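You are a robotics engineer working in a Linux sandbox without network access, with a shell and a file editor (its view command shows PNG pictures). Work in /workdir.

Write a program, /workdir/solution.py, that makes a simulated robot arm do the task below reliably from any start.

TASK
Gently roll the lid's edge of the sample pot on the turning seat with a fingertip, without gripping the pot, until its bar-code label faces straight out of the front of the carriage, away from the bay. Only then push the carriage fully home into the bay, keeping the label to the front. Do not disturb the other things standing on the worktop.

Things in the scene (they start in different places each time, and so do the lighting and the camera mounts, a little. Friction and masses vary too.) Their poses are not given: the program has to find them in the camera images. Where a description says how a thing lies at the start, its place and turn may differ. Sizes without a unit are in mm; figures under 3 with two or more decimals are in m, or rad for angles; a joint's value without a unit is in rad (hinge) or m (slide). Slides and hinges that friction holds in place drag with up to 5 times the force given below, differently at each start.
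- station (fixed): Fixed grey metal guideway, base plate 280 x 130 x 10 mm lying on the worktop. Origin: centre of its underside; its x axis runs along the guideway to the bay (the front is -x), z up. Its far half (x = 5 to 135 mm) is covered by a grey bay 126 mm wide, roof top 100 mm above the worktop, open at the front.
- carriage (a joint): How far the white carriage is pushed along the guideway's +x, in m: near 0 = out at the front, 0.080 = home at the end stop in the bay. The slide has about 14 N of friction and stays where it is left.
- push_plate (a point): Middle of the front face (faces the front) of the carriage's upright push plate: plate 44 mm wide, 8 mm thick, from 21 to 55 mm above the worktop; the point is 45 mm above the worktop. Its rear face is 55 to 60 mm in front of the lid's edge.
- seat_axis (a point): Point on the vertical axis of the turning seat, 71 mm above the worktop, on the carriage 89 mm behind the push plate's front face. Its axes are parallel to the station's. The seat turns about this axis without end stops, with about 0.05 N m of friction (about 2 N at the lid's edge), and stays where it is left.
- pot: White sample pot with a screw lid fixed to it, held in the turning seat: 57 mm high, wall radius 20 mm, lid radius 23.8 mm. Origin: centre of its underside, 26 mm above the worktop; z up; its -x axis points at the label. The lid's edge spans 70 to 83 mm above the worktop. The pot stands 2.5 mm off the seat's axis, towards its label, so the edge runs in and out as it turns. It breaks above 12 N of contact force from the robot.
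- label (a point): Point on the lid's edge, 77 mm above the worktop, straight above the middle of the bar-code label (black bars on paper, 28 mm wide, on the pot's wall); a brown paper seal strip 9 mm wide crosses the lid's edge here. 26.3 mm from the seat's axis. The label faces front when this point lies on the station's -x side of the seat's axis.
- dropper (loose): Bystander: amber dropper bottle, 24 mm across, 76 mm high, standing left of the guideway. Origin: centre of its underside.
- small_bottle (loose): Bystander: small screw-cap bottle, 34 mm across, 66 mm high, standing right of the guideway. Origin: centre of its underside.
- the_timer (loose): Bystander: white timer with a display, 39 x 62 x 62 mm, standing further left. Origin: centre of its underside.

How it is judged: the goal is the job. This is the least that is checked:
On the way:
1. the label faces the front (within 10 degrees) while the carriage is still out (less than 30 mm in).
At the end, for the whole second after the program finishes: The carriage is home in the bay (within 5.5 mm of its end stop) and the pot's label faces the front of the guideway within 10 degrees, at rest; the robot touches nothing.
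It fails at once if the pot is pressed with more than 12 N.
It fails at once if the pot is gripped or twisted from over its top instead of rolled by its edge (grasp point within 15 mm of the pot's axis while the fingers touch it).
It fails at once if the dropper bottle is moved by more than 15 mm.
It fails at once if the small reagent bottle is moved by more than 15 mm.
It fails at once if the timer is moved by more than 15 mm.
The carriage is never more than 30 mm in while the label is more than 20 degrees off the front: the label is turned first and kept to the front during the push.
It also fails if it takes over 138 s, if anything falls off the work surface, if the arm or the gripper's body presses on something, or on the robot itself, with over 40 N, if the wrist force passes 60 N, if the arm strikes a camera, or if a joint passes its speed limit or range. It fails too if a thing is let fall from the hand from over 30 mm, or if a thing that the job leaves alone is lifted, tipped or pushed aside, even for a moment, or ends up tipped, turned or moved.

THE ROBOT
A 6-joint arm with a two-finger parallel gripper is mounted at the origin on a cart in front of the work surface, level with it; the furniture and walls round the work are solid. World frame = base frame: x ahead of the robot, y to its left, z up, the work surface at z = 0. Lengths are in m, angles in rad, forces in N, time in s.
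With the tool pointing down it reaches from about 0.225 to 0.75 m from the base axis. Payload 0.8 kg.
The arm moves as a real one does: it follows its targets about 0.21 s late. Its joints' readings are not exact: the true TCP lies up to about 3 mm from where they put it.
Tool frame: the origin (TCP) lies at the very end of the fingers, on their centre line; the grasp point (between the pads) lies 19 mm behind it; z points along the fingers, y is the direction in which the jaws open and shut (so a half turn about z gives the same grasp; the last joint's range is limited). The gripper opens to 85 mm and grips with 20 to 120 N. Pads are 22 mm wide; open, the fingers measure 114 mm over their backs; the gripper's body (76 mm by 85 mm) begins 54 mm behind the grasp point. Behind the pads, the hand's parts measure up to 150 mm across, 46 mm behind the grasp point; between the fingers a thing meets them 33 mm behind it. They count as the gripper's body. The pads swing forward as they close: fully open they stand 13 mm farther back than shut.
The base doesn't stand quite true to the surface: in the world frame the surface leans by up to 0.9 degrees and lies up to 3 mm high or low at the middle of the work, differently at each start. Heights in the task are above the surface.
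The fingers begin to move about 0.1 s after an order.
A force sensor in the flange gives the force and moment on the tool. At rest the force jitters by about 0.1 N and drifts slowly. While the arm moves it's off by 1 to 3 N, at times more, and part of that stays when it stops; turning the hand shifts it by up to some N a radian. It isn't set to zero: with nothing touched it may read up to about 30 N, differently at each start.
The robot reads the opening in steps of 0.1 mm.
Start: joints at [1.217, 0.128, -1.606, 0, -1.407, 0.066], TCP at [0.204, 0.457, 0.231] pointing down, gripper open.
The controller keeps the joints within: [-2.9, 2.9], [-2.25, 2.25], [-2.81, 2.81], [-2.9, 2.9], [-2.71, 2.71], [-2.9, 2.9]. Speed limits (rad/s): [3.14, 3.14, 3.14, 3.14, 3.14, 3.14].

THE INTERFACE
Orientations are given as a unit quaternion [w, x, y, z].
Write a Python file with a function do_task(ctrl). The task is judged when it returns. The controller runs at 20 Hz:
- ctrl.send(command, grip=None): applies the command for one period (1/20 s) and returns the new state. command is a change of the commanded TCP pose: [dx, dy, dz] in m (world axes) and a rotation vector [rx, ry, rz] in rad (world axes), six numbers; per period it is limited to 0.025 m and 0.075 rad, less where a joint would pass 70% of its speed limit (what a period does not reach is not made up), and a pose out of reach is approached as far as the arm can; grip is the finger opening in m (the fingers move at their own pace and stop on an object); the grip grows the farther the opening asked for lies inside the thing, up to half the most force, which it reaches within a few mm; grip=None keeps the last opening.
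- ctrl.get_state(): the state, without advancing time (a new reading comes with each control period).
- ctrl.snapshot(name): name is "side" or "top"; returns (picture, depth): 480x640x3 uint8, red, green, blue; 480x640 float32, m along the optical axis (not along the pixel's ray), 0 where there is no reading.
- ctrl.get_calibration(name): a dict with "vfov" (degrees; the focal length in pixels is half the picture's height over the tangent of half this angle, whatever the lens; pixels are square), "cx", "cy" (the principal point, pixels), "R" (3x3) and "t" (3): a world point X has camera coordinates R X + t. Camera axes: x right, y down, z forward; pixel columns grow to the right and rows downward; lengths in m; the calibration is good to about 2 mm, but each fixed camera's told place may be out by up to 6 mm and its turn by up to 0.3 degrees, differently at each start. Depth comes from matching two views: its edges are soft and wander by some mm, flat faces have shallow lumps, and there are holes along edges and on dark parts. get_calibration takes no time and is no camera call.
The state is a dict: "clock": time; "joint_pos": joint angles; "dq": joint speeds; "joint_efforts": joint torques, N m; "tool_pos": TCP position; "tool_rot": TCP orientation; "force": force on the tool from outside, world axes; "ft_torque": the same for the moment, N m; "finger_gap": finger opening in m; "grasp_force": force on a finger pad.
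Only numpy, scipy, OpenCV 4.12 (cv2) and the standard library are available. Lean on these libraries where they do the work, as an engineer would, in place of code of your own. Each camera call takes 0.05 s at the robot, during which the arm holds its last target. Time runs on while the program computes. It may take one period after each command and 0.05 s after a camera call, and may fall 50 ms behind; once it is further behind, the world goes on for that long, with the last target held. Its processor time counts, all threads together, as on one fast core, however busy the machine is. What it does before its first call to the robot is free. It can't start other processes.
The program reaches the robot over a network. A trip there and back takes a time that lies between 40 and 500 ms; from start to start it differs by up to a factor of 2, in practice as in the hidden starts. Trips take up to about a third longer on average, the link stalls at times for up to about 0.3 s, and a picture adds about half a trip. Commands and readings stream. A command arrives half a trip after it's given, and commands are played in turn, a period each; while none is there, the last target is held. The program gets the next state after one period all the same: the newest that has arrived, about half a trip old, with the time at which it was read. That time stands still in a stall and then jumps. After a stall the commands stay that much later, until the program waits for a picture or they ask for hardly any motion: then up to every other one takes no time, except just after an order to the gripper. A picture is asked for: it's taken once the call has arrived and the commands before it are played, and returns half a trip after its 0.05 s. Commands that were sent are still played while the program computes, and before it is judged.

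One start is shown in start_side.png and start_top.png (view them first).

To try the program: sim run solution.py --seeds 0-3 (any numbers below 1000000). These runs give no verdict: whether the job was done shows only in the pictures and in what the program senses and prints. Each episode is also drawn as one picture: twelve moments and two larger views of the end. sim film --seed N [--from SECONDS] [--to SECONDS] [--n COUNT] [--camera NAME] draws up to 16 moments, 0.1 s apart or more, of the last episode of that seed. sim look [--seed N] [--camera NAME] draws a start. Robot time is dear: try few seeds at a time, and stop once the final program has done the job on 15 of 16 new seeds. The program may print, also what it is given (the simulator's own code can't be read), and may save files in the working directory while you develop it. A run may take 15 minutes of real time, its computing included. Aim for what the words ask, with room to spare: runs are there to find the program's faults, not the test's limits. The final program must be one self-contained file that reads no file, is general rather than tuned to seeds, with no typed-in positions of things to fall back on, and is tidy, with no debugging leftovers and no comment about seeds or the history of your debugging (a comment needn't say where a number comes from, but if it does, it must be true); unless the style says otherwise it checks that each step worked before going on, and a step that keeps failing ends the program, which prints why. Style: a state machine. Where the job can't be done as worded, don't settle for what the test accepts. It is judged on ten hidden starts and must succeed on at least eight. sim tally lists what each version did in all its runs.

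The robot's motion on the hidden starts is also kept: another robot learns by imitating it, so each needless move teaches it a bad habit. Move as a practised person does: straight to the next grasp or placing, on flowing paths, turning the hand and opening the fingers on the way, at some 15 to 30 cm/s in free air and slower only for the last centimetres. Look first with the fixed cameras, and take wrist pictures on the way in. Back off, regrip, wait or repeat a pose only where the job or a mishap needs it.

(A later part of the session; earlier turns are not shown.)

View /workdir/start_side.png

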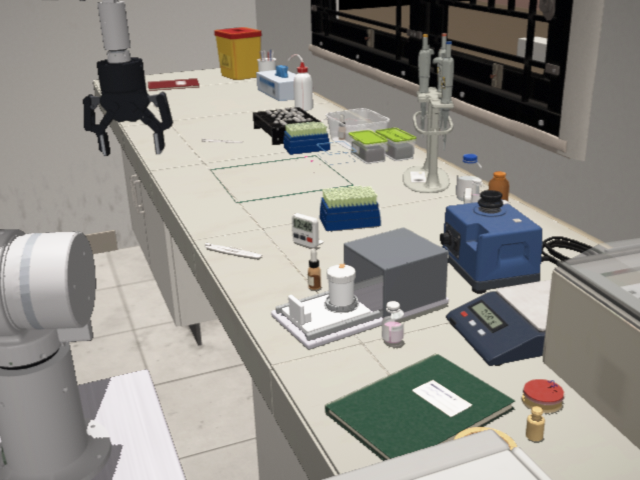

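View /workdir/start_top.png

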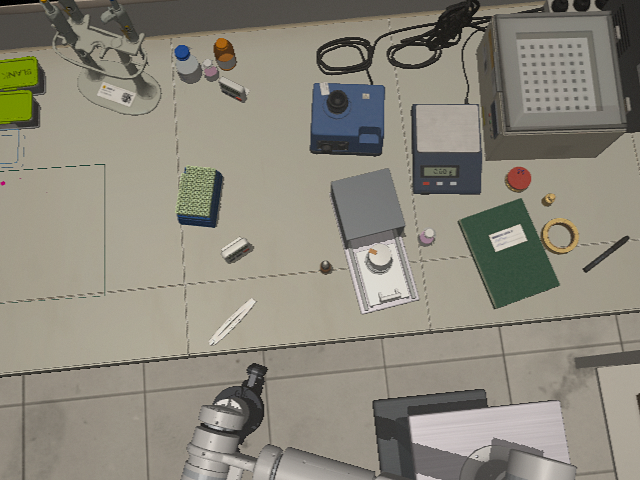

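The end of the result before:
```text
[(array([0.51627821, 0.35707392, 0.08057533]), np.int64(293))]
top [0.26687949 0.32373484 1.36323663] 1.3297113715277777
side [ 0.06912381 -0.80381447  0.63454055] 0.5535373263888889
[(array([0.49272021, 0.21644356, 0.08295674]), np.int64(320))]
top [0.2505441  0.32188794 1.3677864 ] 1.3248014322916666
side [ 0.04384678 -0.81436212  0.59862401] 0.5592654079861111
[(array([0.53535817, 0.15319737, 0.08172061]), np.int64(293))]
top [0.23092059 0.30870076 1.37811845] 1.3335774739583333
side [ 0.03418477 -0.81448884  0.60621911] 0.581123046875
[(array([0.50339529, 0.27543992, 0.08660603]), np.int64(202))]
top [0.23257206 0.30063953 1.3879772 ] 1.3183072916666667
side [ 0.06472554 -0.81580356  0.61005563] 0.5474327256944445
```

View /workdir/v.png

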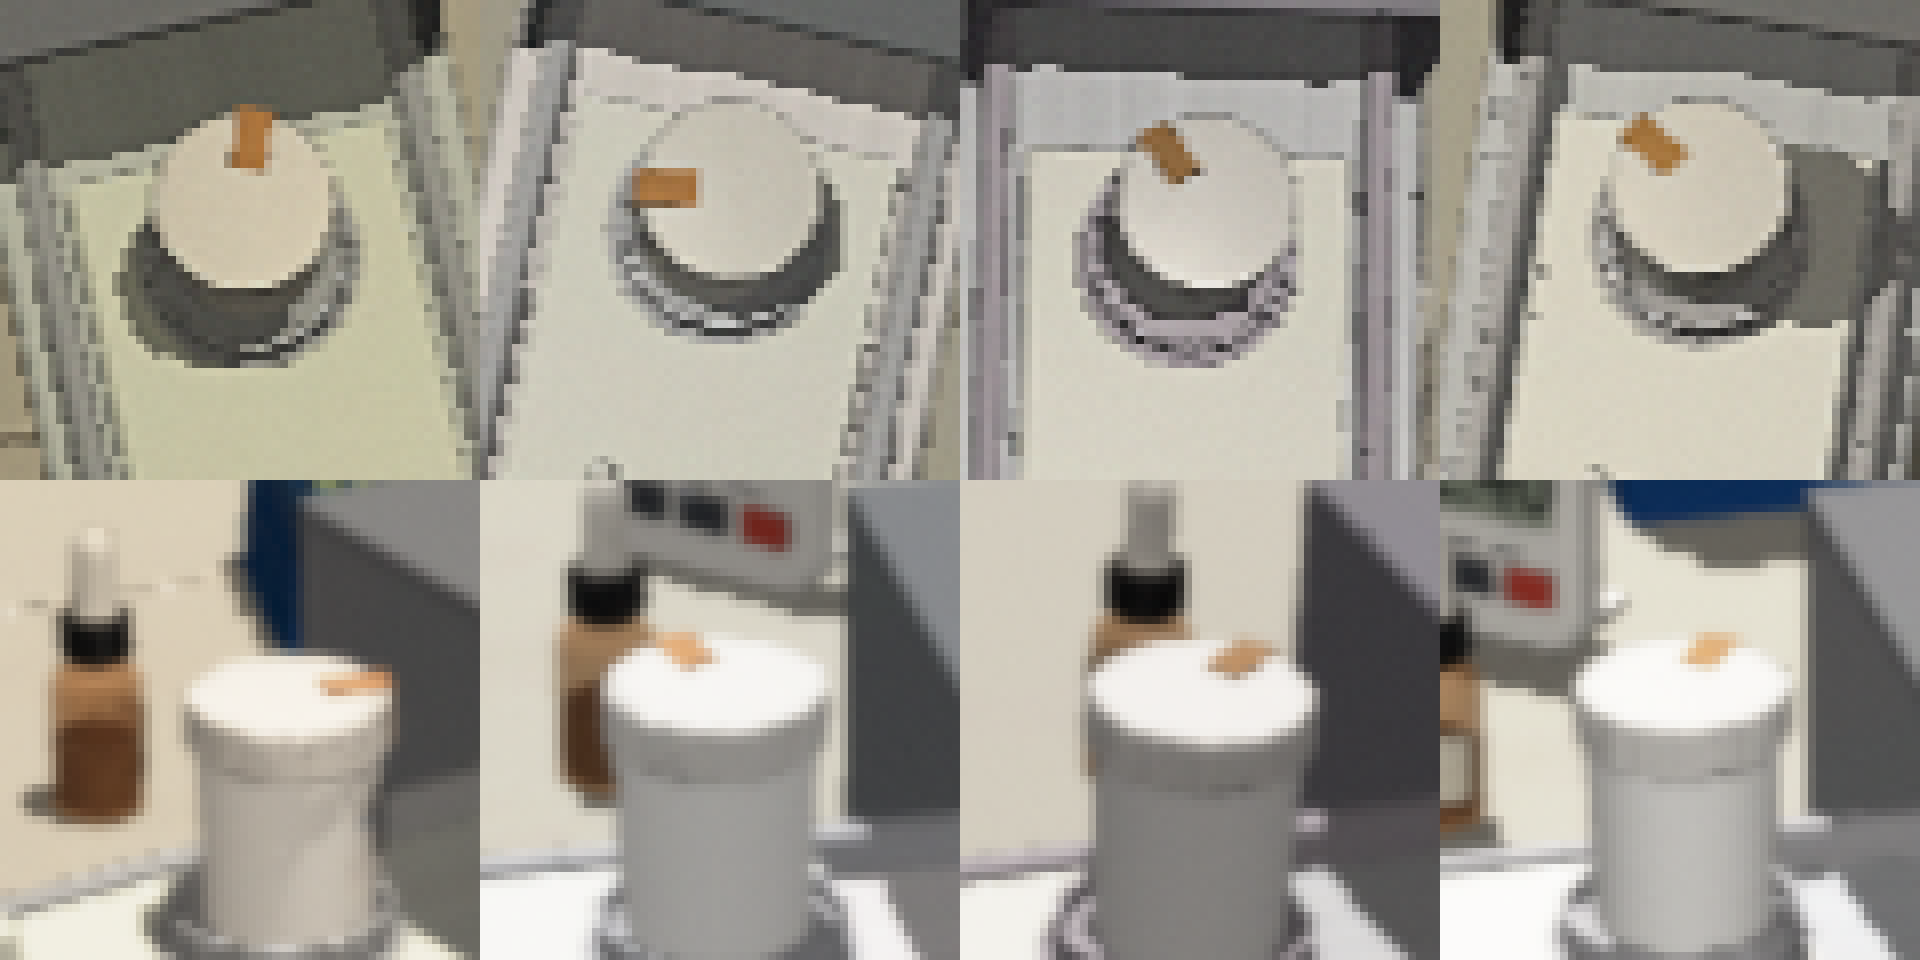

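```bash
cd /workdir; cat > perc.py <<'E'
import cv2
import numpy as np
from scipy import ndimage, optimize
from scipy.spatial.transform import Rotation

cv2.setNumThreads(1)

ROOF_Z, ROOF_LENGTH, ROOF_WIDTH = 0.100, 0.130, 0.126
LID_Z, LID_LOW_Z, LID_R, ECCENTRIC = 0.083, 0.070, 0.0238, 0.0025


class Failure(Exception):
    """A step of the job cannot be completed."""


def unit(angle):
    return np.array([np.cos(angle), np.sin(angle)])


def wrap(angle):
    return (angle + np.pi) % (2 * np.pi) - np.pi


class View:
    """One picture with its depth and calibration."""

    def __init__(self, picture, depth, calibration):
        self.picture, self.depth = picture.astype(np.float32), depth
        self.R, self.t = np.asarray(calibration["R"]), np.asarray(calibration["t"])
        self.focal = picture.shape[0] / 2 / np.tan(np.radians(calibration["vfov"]) / 2)
        self.centre = np.array([calibration["cx"], calibration["cy"]])
        self.eye = -self.R.T @ self.t

    def project(self, points):
        p = points @ self.R.T + self.t
        return p[..., :2] / p[..., 2:] * self.focal + self.centre

    def colour(self, points):
        uv = self.project(points).astype(np.float32).reshape(-1, points.shape[-2], 2)
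        rgb = cv2.remap(self.picture, uv, None, cv2.INTER_LINEAR, borderMode=cv2.BORDER_REPLICATE)
        return rgb.reshape(points.shape)

    def cloud(self):
        v, u = np.indices(self.depth.shape, dtype=np.float32)
        rays = np.dstack([(u - self.centre[0]) / self.focal, (v - self.centre[1]) / self.focal, np.ones_like(u)])
        return (rays * self.depth[..., None] - self.t) @ self.R


def fit_worktop(points):
    """Plane z = a x + b y + c through the points that lie on the worktop."""
    plane = np.zeros(3)
    basis = np.c_[points[:, :2], np.ones(len(points))]
    for band in (0.025, 0.012, 0.006, 0.004):
        near = np.abs(points[:, 2] - basis @ plane) < band
        if near.sum() < 200:
            raise Failure("the worktop is not in view")
        plane = np.linalg.lstsq(basis[near], points[near, 2], rcond=None)[0]
    return plane


def lift(xy, height, plane):
    """World points at a height above the worktop."""
    z = xy @ plane[:2] + plane[2] + height
    return np.concatenate([xy, z[..., None]], axis=-1)


def patches(mask, cloud):
    labels, _ = ndimage.label(cv2.morphologyEx(mask.astype(np.uint8), cv2.MORPH_OPEN, np.ones((5, 5))))
    return [cloud[box][labels[box] == k + 1][:, :2] for k, box in enumerate(ndimage.find_objects(labels))]


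def find_roof_and_lid(view, cloud, plane):
    """Rough centres of the bay's roof and of the lid: a grey square with a white disc before it."""
    height = cloud[..., 2] - cloud[..., :2] @ plane[:2] - plane[2]
    height = cv2.medianBlur(height.astype(np.float32), 3)
    seen = view.depth > 0
    top, low = view.picture.max(axis=2), view.picture.min(axis=2)
    grey = top - low < 0.3 * top
    closed = lambda m: cv2.morphologyEx(m.astype(np.uint8), cv2.MORPH_CLOSE, np.ones((3, 3))).astype(bool)
    def shapes(mask):
        for p in patches(closed(mask), np.where(seen[..., None], cloud, np.nan)):
            p = p[np.isfinite(p[:, 0])]
            centre, size, turn = cv2.minAreaRect(p.astype(np.float32))
            yield np.array(centre), np.array(size), np.radians(turn)
    roofs = [s for s in shapes(seen & grey & (np.abs(height - ROOF_Z) < 0.008)) if np.abs(s[1] - 0.125).max() < 0.025]
    lids = [s for s in shapes(seen & (np.abs(height - LID_Z) < 0.010)) if np.abs(s[1] - 0.042).max() < 0.016]
    pairs = [(abs(np.linalg.norm(r[0] - l[0]) - 0.11), r[0], l[0]) for r in roofs for l in lids]
    if not pairs or min(p[0] for p in pairs) > 0.03:
        raise Failure("the bay and the pot are not both in view")
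    return min(pairs, key=lambda p: p[0])[1:]
E
cat > t1.py <<'E'
from perc import *
import pickle,time
out=[]
for i in range(4):
    d=pickle.load(open(f'data/c{i}.pkl','rb'))
    t=time.process_time()
    v=View(*d['top'][0],d['top_cal']); c=v.cloud()
    p=c[::4,::4][v.depth[::4,::4]>0]; pl=fit_worktop(p)
    r,l=find_roof_and_lid(v,c,pl); print(time.process_time()-t)
    s=View(*d['side'][0],d['side_cal']); c2=s.cloud(); p2=c2[s.depth>0]
    pl2=fit_worktop(p2[np.linalg.norm(p2[:,:2]-l,axis=1)<.3]);  pl1=fit_worktop(p[np.linalg.norm(p[:,:2]-l,axis=1)<.3])
    print(pl,pl1,pl2,lift(l,0,pl1),lift(l,0,pl2),r,np.linalg.norm(r-l))
    yaw=np.arctan2(*(r-l)[::-1]); col=[]
    g=np.stack(np.meshgrid(np.arange(-.23,.09,.0005),np.arange(.08,-.08,-.0005)),-1)
    xy=r+g[...,:1]*unit(yaw)+g[...,1:]*unit(yaw+np.pi/2)
    out.append(np.hstack([v.colour(lift(xy,h,pl1)) for h in (.1,.055,.01)]))
cv2.imwrite('v.png',np.vstack(out)[...,::-1])
E
python3 t1.py
```

View /workdir/v.png

```text
0.09440363299999999
[-0.01266777  0.00188378  0.00470228] [-0.01537389  0.00187365  0.00613933] [-0.01236241 -0.00238671  0.00493674] [ 0.51642793  0.3584303  -0.0011286 ] [ 0.51642793  0.3584303  -0.00230303] [0.62518901 0.38103351] 0.11108499489417561
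0.10369775600000009
[-0.00032531  0.00743003  0.00017774] [ 0.00210266  0.00903824 -0.00159051] [ 0.02737233  0.0056174  -0.01471806] [0.49350268 0.21532862 0.00139335] [ 4.93502676e-01  2.15328619e-01 -1.52053860e-07] [0.60100484 0.18816681] 0.11088047024905888
0.09733958200000004
[ 0.01447782 -0.00018629 -0.00824849] [ 0.01646304 -0.00937025 -0.00655243] [ 0.05436188 -0.0278618  -0.02479386] [0.53638268 0.15328756 0.00084171] [5.36382675e-01 1.53287560e-01 9.40469346e-05] [0.64813608 0.14416024] 0.11212551576933524
0.08015121700000005
[ 0.00560176  0.01169351 -0.00044871] [ 0.00461641  0.01328037 -0.0005949 ] [ 0.01413921  0.01590173 -0.00978726] [0.50723153 0.27219266 0.00536151] [0.50723153 0.27219266 0.00171293] [0.61008161 0.25294885] 0.10463490313051275
[ WARN:0@1.484] global loadsave.cpp:1063 imwrite_ Unsupported depth image for selected encoder is fallbacked to CV_8U.
```

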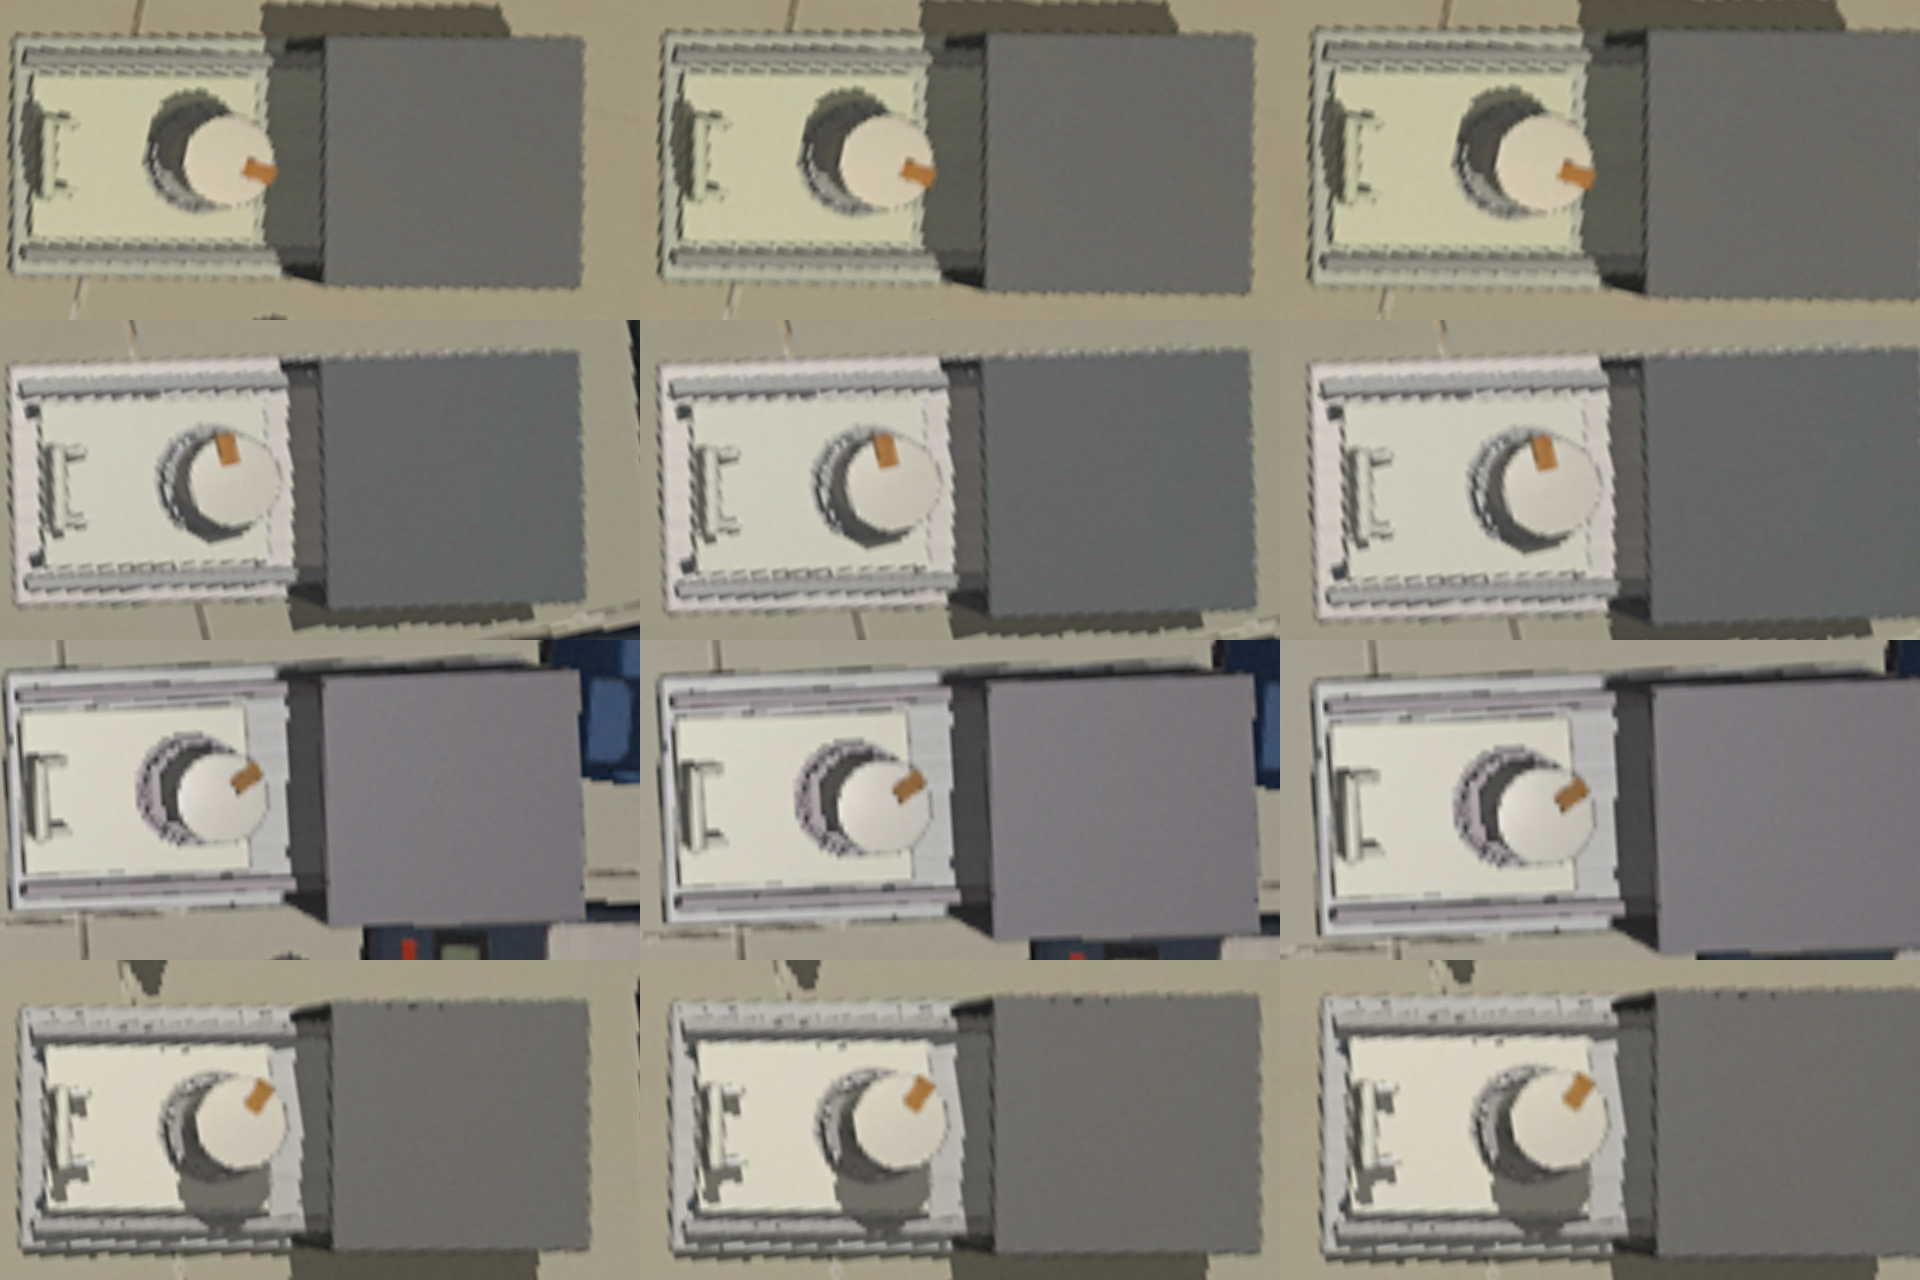

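```bash
cd /workdir; cat >> perc.py <<'E'


def polish(cost, start, steps):
    """Local minimum of a cost, searched with the given step in each parameter."""
    start, steps = np.asarray(start, float), np.asarray(steps, float)
    simplex = np.vstack([np.zeros(len(start)), np.eye(len(start))])
    found = optimize.minimize(lambda u: cost(start + u * steps), simplex[0], method="Nelder-Mead",
                              options={"initial_simplex": simplex, "xatol": 0.03, "fatol": np.inf})
    return start + found.x * steps


def fit_roof(view, plane, centre, yaw):
    """Centre and heading of the roof, from the outline of its even grey."""
    grid = np.stack(np.meshgrid(*2 * [np.arange(-0.09, 0.09, 0.001)]), axis=-1)
    xy = centre + grid[..., :1] * unit(yaw) + grid[..., 1:] * unit(yaw + np.pi / 2)
    rgb = view.colour(lift(xy, ROOF_Z, plane))
    grey = np.median(rgb[np.abs(grid).max(axis=-1) < 0.045], axis=0)
    like = (np.abs(rgb - grey).max(axis=-1) < 0.1 * grey.mean()).astype(np.float32)
    like = cv2.GaussianBlur(like, (0, 0), 1.5)
    s = np.linspace(-0.9, 0.9, 40)
    one = np.ones_like(s)
    rim = np.vstack([np.c_[one, s], np.c_[-one, s], np.c_[s, one], np.c_[s, -one]])
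    normals = np.trunc(rim)
    rim = rim * [ROOF_LENGTH / 2, ROOF_WIDTH / 2]

    def cost(pose, reach):
        turn = np.array([unit(pose[2]), unit(pose[2] + np.pi / 2)])
        inner, outer = (ndimage.map_coordinates(like, (((rim + side * normals) @ turn + pose[:2] + 0.09) / 0.001).T[::-1], order=1)
                        for side in (-reach, reach))
        return np.mean(outer - inner)

    pose = np.zeros(3)
    for reach in (0.005, 0.002):
        pose = polish(lambda p: cost(p, reach), pose, [reach / 2, reach / 2, reach * 6])
    return centre + pose[0] * unit(yaw) + pose[1] * unit(yaw + np.pi / 2), yaw + pose[2], cost(pose, .003)


def brownness(rgb):
    return (rgb[..., 0] - rgb[..., 2]) / (rgb.sum(axis=-1) / 3 + 1)


def fit_lid_from_above(view, plane, centre, R=0.023):
    """Centre of the lid, from its outline."""
    ring = unit(np.linspace(0, 2 * np.pi, 72, endpoint=False)).T

    def contrast(centres):
        inner, outer = (view.colour(lift(centres[..., None, :] + r * ring, LID_Z, plane)) for r in (R - 0.0012, R + 0.0012))
        return np.sqrt(np.clip((inner - outer).mean(axis=-1), 0, 60)).mean(axis=-1)

    grid = centre + np.stack(np.meshgrid(*2 * [np.arange(-0.007, 0.0071, 0.001)]), axis=-1).reshape(-1, 2)
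    c= polish(lambda c: -contrast(c), grid[np.argmax(contrast(grid))], [0.0005, 0.0005])
    return c,contrast(c)


def seal_from_above(view, plane, centre):
    """Direction from the lid's centre to the seal strip."""
    grid = np.stack(np.meshgrid(*2 * [np.arange(-0.022, 0.0221, 0.0005)]), axis=-1)
    brown = brownness(view.colour(lift(centre + grid, LID_Z, plane)))
    on_lid = np.linalg.norm(grid, axis=-1) < 0.021
    brown -= np.median(brown[on_lid])
    weight = np.clip((brown - 0.15) / 0.4, 0, 1) * on_lid
    x, y = np.tensordot(weight, grid, 2) / weight.sum()
    return np.arctan2(y, x), np.hypot(x,y), weight.sum()*.25, brown[on_lid].max()
E
cat > t1.py <<'E'
from perc import *
import pickle,time
out=[]
for i in range(4):
  for j in range(2):
    d=pickle.load(open(f'data/c{i}.pkl','rb'))
    v=View(*d['top'][j],d['top_cal']); c=v.cloud()
    p=c[::4,::4][v.depth[::4,::4]>0]; pl=fit_worktop(p)
    r,l=find_roof_and_lid(v,c,pl)
    t=time.process_time()
    r,yaw,q=fit_roof(v,pl,r,np.arctan2(*(r-l)[::-1]))
    print([ (R,np.round(fit_lid_from_above(v,pl,l,R)[1],2)) for R in (.022,.0225,.023,.0235,.024)])
    l,_=fit_lid_from_above(v,pl,l)
    a,*rest=seal_from_above(v,pl,l)
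    seat=l-ECCENTRIC*unit(a)
    print(np.degrees(yaw),q,'seat',(seat-r)@unit(yaw)*1e3+70,(seat-r)@unit(yaw+np.pi/2)*1e3,np.degrees(wrap(a-yaw-np.pi)),rest)
E
python3 t1.py
```

```text
[(0.022, np.float32(6.4)), (0.0225, np.float32(6.39)), (0.023, np.float32(6.27)), (0.0235, np.float32(5.77)), (0.024, np.float32(5.0))]
11.735472647184613 -0.8513166 seat -42.04132548554283 1.618535692515119 159.5670471912548 [np.float64(0.01489782141043111), np.float32(91.096924), np.float32(0.8723657)]
[(0.022, np.float32(6.39)), (0.0225, np.float32(6.39)), (0.023, np.float32(6.27)), (0.0235, np.float32(5.79)), (0.024, np.float32(5.03))]
11.458106171098114 -0.846214 seat -41.65263495172668 1.1899835345616019 159.54973659803198 [np.float64(0.014909270198175529), np.float32(91.09485), np.float32(0.8337622)]
[(0.022, np.float32(5.58)), (0.0225, np.float32(5.55)), (0.023, np.float32(5.37)), (0.0235, np.float32(4.7)), (0.024, np.float32(3.68))]
-12.55596119728457 -0.7985737 seat -37.28778840306799 -0.45622213664027694 -83.62100812409616 [np.float64(0.014751294646861675), np.float32(109.492744), np.float32(0.8893581)]
[(0.022, np.float32(5.58)), (0.0225, np.float32(5.55)), (0.023, np.float32(5.35)), (0.0235, np.float32(4.71)), (0.024, np.float32(3.68))]
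-12.52997452595628 -0.8038063 seat -37.11260590314211 -0.31811781473255274 -83.42958521426338 [np.float64(0.014718540671664065), np.float32(109.73748), np.float32(0.83879966)]
[(0.022, np.float32(5.63)), (0.0225, np.float32(5.58)), (0.023, np.float32(5.21)), (0.0235, np.float32(4.49)), (0.024, np.float32(3.56))]
-2.995210552566589 -0.8212668 seat -45.19744694366236 1.6676643576848957 -147.28692874162573 [np.float64(0.014855013339990794), np.float32(92.92519), np.float32(0.7565519)]
[(0.022, np.float32(5.63)), (0.0225, np.float32(5.57)), (0.023, np.float32(5.21)), (0.0235, np.float32(4.49)), (0.024, np.float32(3.54))]
-3.082589345035966 -0.81909406 seat -45.21808361134708 1.7061884650432526 -147.3811178309507 [np.float64(0.014876226405277578), np.float32(92.833336), np.float32(0.77016217)]
[(0.022, np.float32(6.03)), (0.0225, np.float32(6.09)), (0.023, np.float32(5.95)), (0.0235, np.float32(5.41)), (0.024, np.float32(4.27))]
-10.598713378849665 -0.79832625 seat -38.36016502709789 -1.3829902950428963 -126.70948876245876 [np.float64(0.015083604870881886), np.float32(94.01471), np.float32(0.85752845)]
[(0.022, np.float32(6.01)), (0.0225, np.float32(6.07)), (0.023, np.float32(5.95)), (0.0235, np.float32(5.37)), (0.024, np.float32(4.27))]
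-10.611049986972027 -0.8022475 seat -38.72190333222956 -0.9895946773495335 -126.62944322941793 [np.float64(0.015144488472220104), np.float32(92.72776), np.float32(0.8489974)]
```

```bash
cd /workdir; sed -i 's/R=0.023)/R=0.0225)/' perc.py; cat > exlib.py <<'E'
import pickle
LOG=[]
def rot(yaw): return Rotation.from_euler('z',yaw)*Rotation.from_euler('x',np.pi)
class A:
    def __init__(s,ctrl):
        s.c=ctrl; s.s=ctrl.get_state(); s.p=np.array(s.s['tool_pos']); q=s.s['tool_rot']
        s.R=Rotation.from_quat([*q[1:],q[0]]); m=s.R.as_matrix(); s.yaw=np.arctan2(m[1,0],m[0,0]); s.tag=''; s.f=[]
    def step(s,p,yaw,grip=None):
        R=rot(yaw); s.s=s.c.send(np.r_[p-s.p,(R*s.R.inv()).as_rotvec()],grip); s.p=np.array(p); s.R=R; s.yaw=yaw
        LOG.append(dict(s.s,cmd=np.r_[p,yaw],tag=s.tag)); s.f.append(s.s['force'])
    def move(s,p,yaw,T,grip=None):
        p0,y0=s.p,s.yaw; n=int(T*20)
        for i in range(1,n+1):
            u=i/n; u=u**3*(10-15*u+6*u*u); s.step(p0+(p-p0)*u,y0+(yaw-y0)*u,grip if i==1 else None)
    def wait(s,T):
        for i in range(int(T*20)): s.step(s.p,s.yaw)
    def F(s,n=4): return np.mean(s.f[-n:],0)
def survey(ctrl):
    v=View(*ctrl.snapshot('top'),ctrl.get_calibration('top')); c=v.cloud()
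    pl=fit_worktop(c[::4,::4][v.depth[::4,::4]>0]); r,l=find_roof_and_lid(v,c,pl)
    r,yaw,q=fit_roof(v,pl,r,np.arctan2(*(r-l)[::-1])); l,_=fit_lid_from_above(v,pl,l); a=seal_from_above(v,pl,l)[0]
    return l,yaw,a,pl
E
cat > e1.py <<'E'
def do_task(ctrl):
    l,yaw,a,pl=survey(ctrl); r=A(ctrl)
    def P(psi,rad,z): return np.r_[l+rad*unit(yaw+np.pi+psi),z]
    r.tag='go'; r.move(P(-1.3,.035,.13),yaw-1.3,2.5,0.0); r.wait(1)
    r.tag='air'
    for u in np.linspace(-1.3,0,50): r.step(P(u,.035,.13),yaw+u)
    r.wait(1)
    for k,(dy,half,g) in enumerate([(0,.011,0.),(np.pi/2,.008,0.),(np.pi/2,.018,.02)]):
        r.tag='mv'; r.move(P(0,.024+half+.018,r.p[2]),yaw+dy,2,g); r.move(P(0,.024+half+.012,.068),yaw+dy,1); r.wait(1)
        r.tag=f'probe{k}'; f0=r.F(); d=np.r_[unit(yaw),0]
        for i in range(250):
            r.step(r.p+d*.0001,r.yaw)
            if -(r.F(1)-f0)@d>2: break
        r.wait(.7)
        for i in range(12):
            if -(r.F(3)-f0)@d>6: break
            r.move(r.p+d*.0003,r.yaw,.1); r.wait(.6)
        r.wait(.7)
        ctrl.snapshot('side')
        r.tag=f'back{k}'
        for i in range(25): r.step(r.p-d*.0002,r.yaw)
    pickle.dump((LOG,l,yaw,a),open('/workdir/data/e1.pkl','wb'))
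E
cat perc.py exlib.py e1.py > x.py; sim run x.py --seeds 0
cat > plot.py <<'E'
import cv2,numpy as np
def plot(panels,t,fn='p.png',W=1800,H=220,tags=None):
    ims=[]
    cols=[(0,0,220),(0,150,0),(220,0,0),(0,0,0),(200,0,200),(0,160,200)]
    for name,Y in panels:
        Y=np.array(Y,float).reshape(len(t),-1); im=np.full((H,W,3),255,np.uint8)
        lo,hi=np.nanmin(Y),np.nanmax(Y); hi+=1e-9
        X=60+(t-t[0])/(t[-1]-t[0])*(W-70); y=lambda v:H-15-(v-lo)/(hi-lo)*(H-30)
        st=10**np.floor(np.log10((hi-lo)/2)); st*= 2 if (hi-lo)/st>10 else 1
        for v in np.arange(np.ceil(lo/st)*st,hi,st):
            cv2.line(im,(60,int(y(v))),(W,int(y(v))),(220,220,220)); cv2.putText(im,f'{v:.4g}',(2,int(y(v))+4),0,.4,(0,0,0))
        for s in np.arange(np.ceil(t[0]),t[-1],1):
            x=int(np.interp(s,t,X)); cv2.line(im,(x,0),(x,H),(235,235,235)); cv2.putText(im,f'{s:.0f}',(x,H-2),0,.35,(0,0,0))
        if tags:
            for i in range(1,len(t)):
                if tags[i]!=tags[i-1]: cv2.line(im,(int(X[i]),0),(int(X[i]),H),(150,150,150)); cv2.putText(im,tags[i],(int(X[i]),25),0,.4,(90,90,90))
        for k in range(Y.shape[1]):
            ok=np.isfinite(Y[:,k]); cv2.polylines(im,[np.c_[X,y(Y[:,k])][ok].astype(np.int32)],False,cols[k],1,cv2.LINE_AA)
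        cv2.putText(im,name,(65,12),0,.5,(0,0,0)); ims.append(im)
    cv2.imwrite(fn,np.vstack(ims))
E
cat > p1.py <<'E'
from plot import *; import pickle
L,l,yaw,a=pickle.load(open('data/e1.pkl','rb')); g=lambda k:np.array([s[k] for s in L])
t=g('clock'); c,s=np.cos(yaw),np.sin(yaw); R=np.array([[c,s,0],[-s,c,0],[0,0,1]])
F=(g('force')-g('force')[0])@R.T
plot([('F',F),('M',(g('ft_torque')-g('ft_torque')[0])@R.T),('x',np.clip(np.c_[(g('cmd')[:,:2]-l)@R[0,:2],(g('tool_pos')[:,:2]-l)@R[0,:2]]*1e3,-55,0)),('err',np.clip((g('cmd')[:,:3]-g('tool_pos'))@R.T*1e3,-2,2)),('gf',g('grasp_force')),('gap',np.clip(g('finger_gap')*1e3,0,22))],t,tags=list(g('tag')))
E
python3 p1.py; ls pics
```

View /workdir/p.png

```text
seed 0: ran (38.95 s, 0.12 s of it while the program computed)
  peaks (forces smoothed over 0.04 s; joint_speed as a share of its limit): {'wrist_N': 15.47, 'joint_speed': 0.44}
seed 0 drawn, picture: /workdir/pics/film_5_0.png
1 run
film_5_0.png
```

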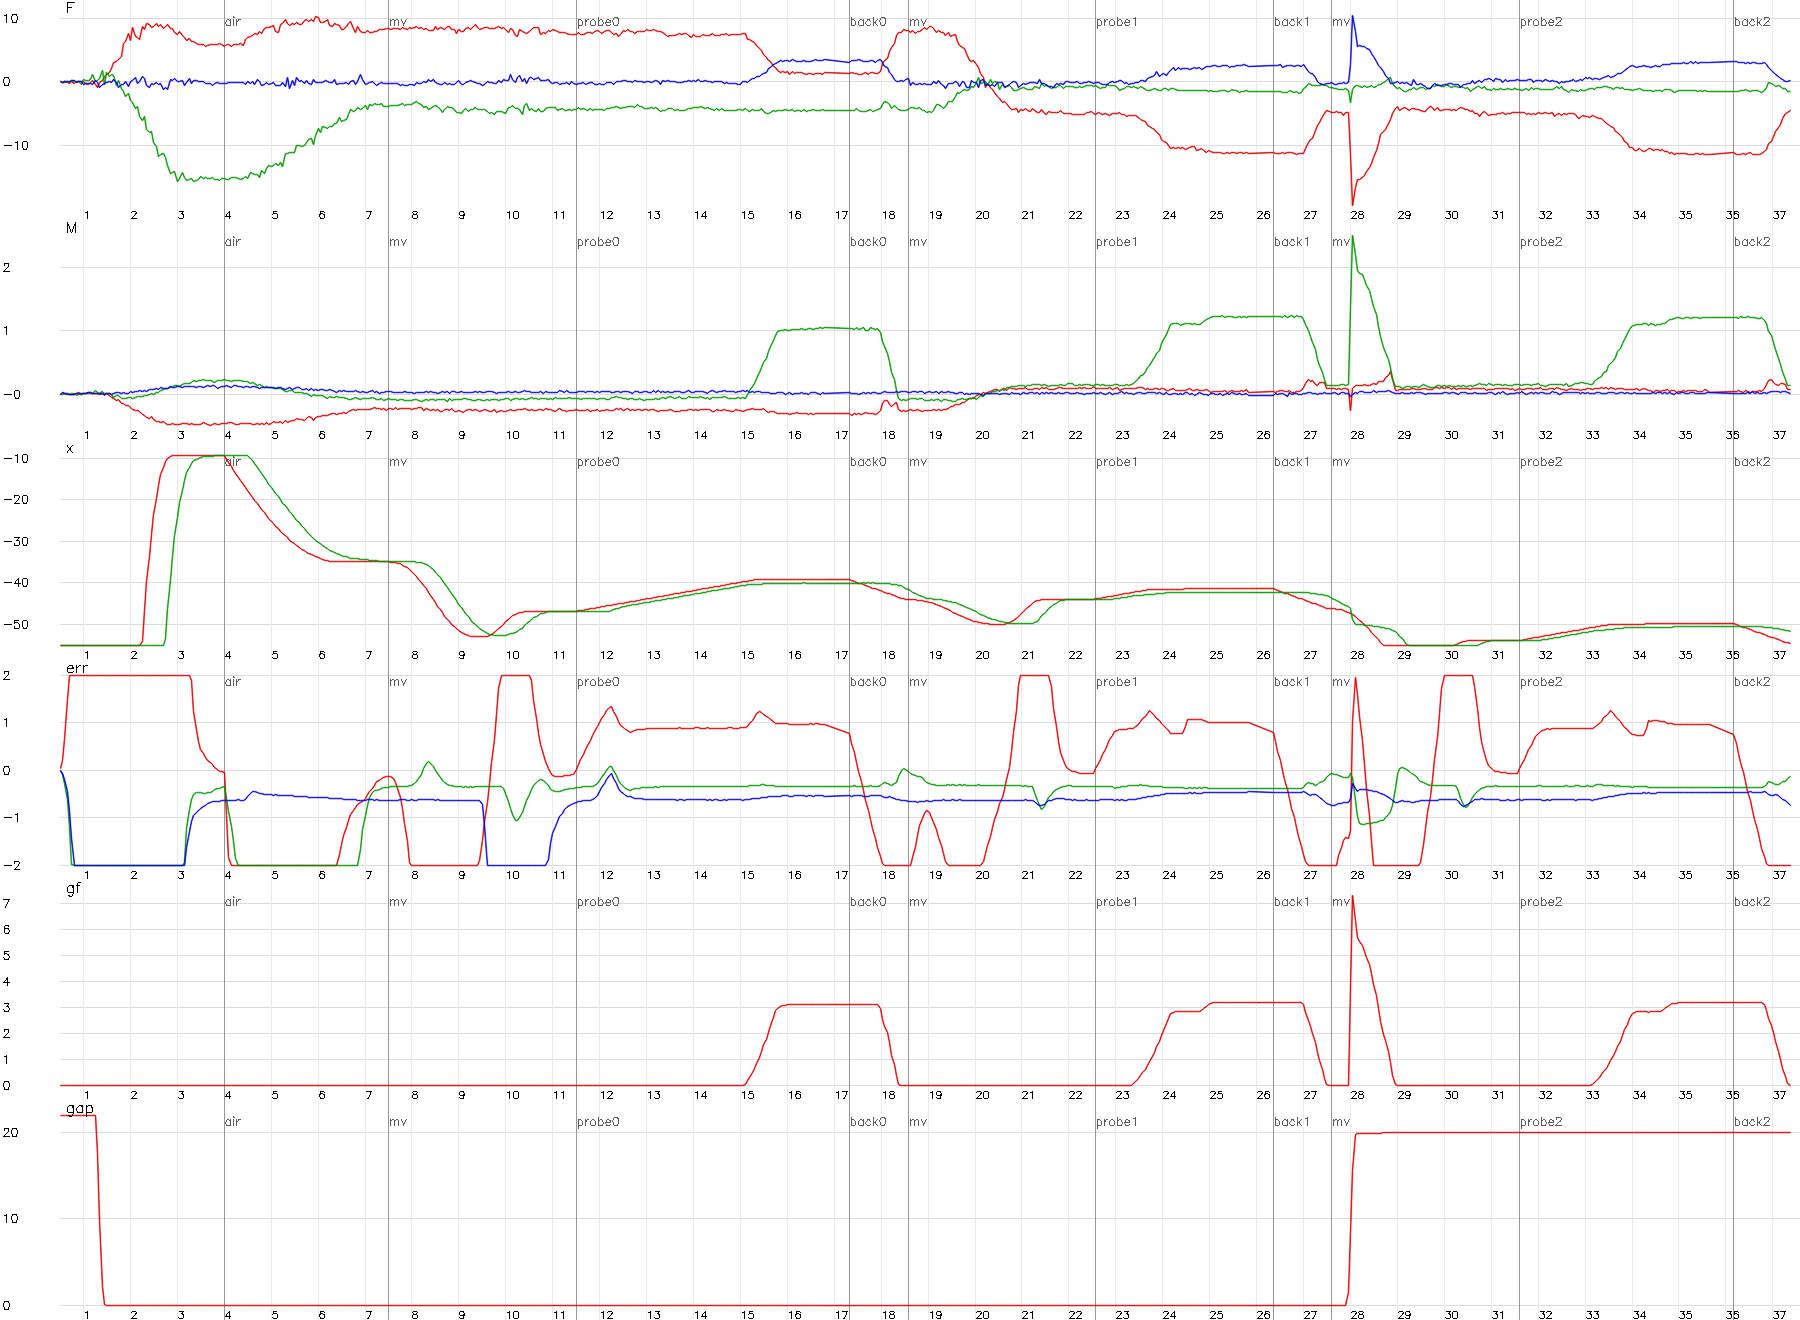

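```bash
cd /workdir; sim film --seed 0 --from 16 --to 35 --n 3 --camera side; cat > p1b.py <<'E'
import pickle,numpy as np
L,l,yaw,a=pickle.load(open('data/e1.pkl','rb')); g=lambda k:np.array([s[k] for s in L])
t=g('clock'); c,s=np.cos(yaw),np.sin(yaw); R=np.array([[c,s,0],[-s,c,0],[0,0,1]])
np.set_printoptions(precision=2,suppress=True,linewidth=200)
for lo,hi in((14.8,16.1),(17.8,18.5),(23.2,24.3)):
  i0=np.searchsorted(t,lo if lo!=17.8 else 14.8)
  for i in np.where((t>lo)&(t<hi))[0]:
    s=L[i]; print(f'{t[i]:.2f}',R@(s['cmd'][:3]-np.r_[l,0])*1e3,R@(s['tool_pos']-np.r_[l,0])*1e3,R@(s['force']-g('force')[i0-8:i0].mean(0)),R@(s['ft_torque']-g('ft_torque')[i0-8:i0].mean(0)),round(s['grasp_force'],3),s['joint_pos'][5])
E
python3 p1b.py
```

View /workdir/pics/film_5_0.png

```text
picture: /workdir/pics/part_0_0.png
14.85 [-40.2   0.   68. ] [-41.08   0.35  68.63] [ 0.14 -0.16 -0.15] [-0.02 -0.01  0.  ] 0.0 0.4404560582510341
14.90 [-40.1   0.   68. ] [-40.98   0.35  68.63] [ 0.07 -0.17 -0.15] [ 0.02 -0.01 -0.02] 0.0 0.44032261275714907
14.95 [-40.   0.  68.] [-40.88   0.34  68.63] [ 0.11  0.01 -0.33] [ 0.    0.01 -0.01] 0.0 0.4401897961090919
15.00 [-39.9   0.   68. ] [-40.78   0.34  68.63] [ 0.03 -0.01 -0.29] [ 0.   -0.01  0.  ] 0.0 0.4400510962244807
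15.05 [-39.8   0.   68. ] [-40.68   0.35  68.63] [ 0.19 -0.13  0.11] [-0.01  0.01  0.01] 0.0 0.43991455815768477
15.10 [-39.7   0.   68. ] [-40.59   0.35  68.63] [0.15 0.25 0.09] [-0.   -0.01 -0.  ] 0.005 0.43978078096651924
15.15 [-39.6   0.   68. ] [-40.51   0.34  68.62] [-0.73 -0.07 -0.  ] [0.01 0.05 0.01] 0.159 0.4396575963464137
15.20 [-39.5   0.   68. ] [-40.48   0.33  68.61] [-0.77 -0.2   0.31] [ 0.02  0.11 -0.01] 0.297 0.4395065234367473
15.25 [-39.4   0.   68. ] [-40.44   0.33  68.6 ] [-0.96  0.14  0.64] [ 0.04  0.18 -0.01] 0.468 0.4393850962104649
15.30 [-39.3   0.   68. ] [-40.41   0.32  68.6 ] [-1.15 -0.03  0.58] [ 0.01  0.22 -0.02] 0.641 0.43926321250322964
15.35 [-39.2   0.   68. ] [-40.38   0.33  68.59] [-1.63 -0.18  0.9 ] [ 0.01  0.3  -0.  ] 0.841 0.43911116628802954
15.40 [-39.1   0.   68. ] [-40.34   0.32  68.59] [-2.18 -0.03  0.96] [ 0.02  0.4  -0.01] 1.06 0.43899842812589596
15.45 [-39.1   0.   68. ] [-40.3    0.32  68.58] [-2.51  0.19  1.27] [ 0.02  0.47 -0.02] 1.299 0.43886784182733685
15.50 [-39.1   0.   68. ] [-40.27   0.32  68.58] [-3.03 -0.2   1.43] [ 0.03  0.55 -0.01] 1.554 0.43873080305168005
15.55 [-39.1   0.   68. ] [-40.24   0.33  68.57] [-3.55 -0.5   1.56] [-0.01  0.61 -0.01] 1.755 0.4386120396361783
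15.60 [-39.1   0.   68. ] [-40.2    0.33  68.56] [-3.96 -0.63  2.23] [-0.03  0.73 -0.01] 2.027 0.43847665913924844
15.65 [-39.1   0.   68. ] [-40.16   0.33  68.56] [-4.18 -0.39  2.32] [-0.02  0.8  -0.03] 2.307 0.4383459881980315
15.70 [-39.1   0.   68. ] [-40.13   0.33  68.55] [-5.02 -0.14  2.86] [-0.02  0.91 -0.03] 2.605 0.4382138686143374
15.75 [-39.1   0.   68. ] [-40.09   0.34  68.55] [-5.18 -0.22  2.94] [-0.03  0.98 -0.03] 2.851 0.4380932442956597
15.80 [-39.1   0.   68. ] [-40.08   0.34  68.55] [-5.63 -0.06  3.09] [-0.04  1.04 -0.02] 2.935 0.4379990325577005
15.85 [-39.1   0.   68. ] [-40.08   0.34  68.55] [-5.85 -0.05  3.4 ] [-0.05  1.06 -0.02] 3.011 0.43791483085424265
15.90 [-39.1   0.   68. ] [-40.07   0.34  68.55] [-5.8  -0.16  3.29] [-0.04  1.06 -0.02] 3.051 0.43785953995098753
15.95 [-39.1   0.   68. ] [-40.07   0.34  68.55] [-5.92  0.04  3.4 ] [-0.05  1.08 -0.04] 3.075 0.4378299109608953
16.00 [-39.1   0.   68. ] [-40.07   0.35  68.54] [-5.83 -0.07  3.42] [-0.05  1.06 -0.03] 3.089 0.4378053934943175
16.05 [-39.1   0.   68. ] [-40.06   0.34  68.55] [-6.18 -0.14  3.31] [-0.06  1.06 -0.02] 3.097 0.4377929959881366
17.82 [-41.3   0.   68. ] [-40.06   0.34  68.54] [-5.86 -0.2   3.37] [-0.05  1.09 -0.02] 3.11 0.43777011924821196
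17.88 [-41.5   0.   68. ] [-40.07   0.34  68.54] [-6.05 -0.13  3.19] [-0.06  1.07 -0.02] 3.11 0.43784010890480785
17.93 [-41.7   0.   68. ] [-40.07   0.34  68.54] [-6.06 -0.02  3.36] [-0.05  1.09 -0.03] 3.105 0.4380801149284323
17.98 [-41.9   0.   68. ] [-40.09   0.32  68.53] [-5.82  0.26  3.66] [-0.01  1.02 -0.03] 2.943 0.4383228662954612
18.02 [-42.1   0.   68. ] [-40.14   0.28  68.55] [-4.57  0.79  3.08] [ 0.1   0.89 -0.01] 2.53 0.4385318902161146
18.07 [-42.3   0.   68. ] [-40.16   0.25  68.57] [-4.09  1.26  2.44] [ 0.16  0.8  -0.01] 2.27 0.438749197885561
18.12 [-42.5   0.   68. ] [-40.2    0.28  68.57] [-3.68  1.14  2.27] [ 0.15  0.7  -0.02] 2.024 0.43912216398115683
18.18 [-42.7   0.   68. ] [-40.26   0.31  68.57] [-2.61  0.86  1.58] [ 0.09  0.58 -0.01] 1.617 0.4394919098786488
18.23 [-42.9   0.   68. ] [-40.32   0.33  68.58] [-2.    0.18  1.19] [ 0.07  0.4  -0.01] 1.141 0.43983047160392186
18.27 [-43.1   0.   68. ] [-40.37   0.28  68.6 ] [-1.34  0.69  0.44] [ 0.11  0.29 -0.01] 0.796 0.44015066973659844
18.32 [-43.3   0.   68. ] [-40.45   0.27  68.62] [-0.15  0.42  0.04] [ 0.13  0.11 -0.01] 0.363 0.4404673948118943
18.38 [-43.5   0.   68. ] [-40.55   0.14  68.63] [0.37 0.06 0.08] [ 0.02 -0.02 -0.01] 0.02 0.4408133868256401
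18.43 [-43.7   0.   68. ] [-40.74   0.    68.64] [ 0.43 -0.16  0.25] [-0.01 -0.05 -0.01] 0.0 0.4411417581345254
18.48 [-43.9   0.   68. ] [-41.05  -0.03  68.64] [ 0.9  -0.05  0.09] [-0.   -0.03 -0.01] 0.0 0.44143316417851486
23.23 [-42.6   0.   68. ] [-43.46   0.35  68.64] [-0.44  0.1  -0.03] [-0.    0.02  0.01] 0.0 -1.1292284395053453
23.27 [-42.5   0.   68. ] [-43.36   0.33  68.63] [-0.25  0.04 -0.33] [ 0.01  0.   -0.01] 0.0 -1.1293567474549762
23.32 [-42.4   0.   68. ] [-43.27   0.33  68.62] [-0.26 -0.08 -0.2 ] [ 0.    0.02 -0.  ] 0.0 -1.1294912524665175
23.38 [-42.3   0.   68. ] [-43.18   0.33  68.62] [-0.29  0.05 -0.26] [ 0.01  0.03 -0.02] 0.045 -1.1296232092864902
23.43 [-42.2   0.   68. ] [-43.12   0.32  68.61] [-0.21 -0.04 -0.05] [ 0.01  0.06 -0.  ] 0.149 -1.1297569680520825
23.48 [-42.1   0.   68. ] [-43.06   0.32  68.61] [-0.58 -0.14  0.03] [0.03 0.1  0.  ] 0.254 -1.1298917642811004
23.52 [-42.   0.  68.] [-43.01   0.31  68.6 ] [-0.94  0.11  0.29] [0.01 0.16 0.  ] 0.377 -1.1300170929432447
23.57 [-41.9   0.   68. ] [-42.99   0.33  68.58] [-0.98 -0.1   0.32] [ 0.01  0.16 -0.01] 0.464 -1.1301512644820173
23.62 [-41.8   0.   68. ] [-42.93   0.33  68.58] [-1.15 -0.38  0.13] [-0.01  0.21 -0.  ] 0.605 -1.130275626409293
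23.68 [-41.7   0.   68. ] [-42.89   0.33  68.57] [-1.8  -0.57  0.67] [0.01 0.28 0.  ] 0.754 -1.130412290914069
23.73 [-41.6   0.   68. ] [-42.84   0.34  68.56] [-2.   -0.5   0.69] [-0.01  0.31  0.  ] 0.912 -1.1305430157508698
23.77 [-41.6   0.   68. ] [-42.79   0.34  68.55] [-2.29 -0.33  0.88] [-0.01  0.4   0.01] 1.084 -1.1306783641373404
23.82 [-41.6   0.   68. ] [-42.75   0.35  68.54] [-2.43 -0.24  1.08] [-0.    0.44  0.01] 1.267 -1.1308110160163742
23.88 [-41.6   0.   68. ] [-42.69   0.36  68.54] [-3.   -0.4   1.63] [ 0.    0.51 -0.  ] 1.462 -1.1309500357143507
23.93 [-41.6   0.   68. ] [-42.63   0.36  68.53] [-3.32 -0.47  0.98] [-0.01  0.55  0.01] 1.669 -1.1310780716171414
23.98 [-41.6   0.   68. ] [-42.58   0.36  68.52] [-3.99 -0.5   1.15] [0.   0.67 0.  ] 1.886 -1.1312118902188057
24.02 [-41.6   0.   68. ] [-42.53   0.36  68.51] [-4.32 -0.19  1.33] [ 0.01  0.73 -0.02] 2.114 -1.1313459055624842
24.07 [-41.6   0.   68. ] [-42.47   0.36  68.5 ] [-4.53 -0.19  1.08] [-0.04  0.81  0.  ] 2.351 -1.1314754223688528
24.12 [-41.6   0.   68. ] [-42.42   0.36  68.49] [-4.91 -0.46  1.55] [-0.02  0.88 -0.01] 2.574 -1.1315823917073218
24.18 [-41.6   0.   68. ] [-42.37   0.38  68.5 ] [-5.45 -0.27  1.92] [-0.01  0.96 -0.02] 2.759 -1.1316554796555267
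24.23 [-41.6   0.   68. ] [-42.37   0.37  68.49] [-5.25 -0.22  2.28] [ 0.01  0.97 -0.01] 2.802 -1.1317204797245743
24.27 [-41.6   0.   68. ] [-42.36   0.37  68.49] [-5.41 -0.41  1.89] [-0.03  0.98 -0.01] 2.828 -1.1317588325501522
```

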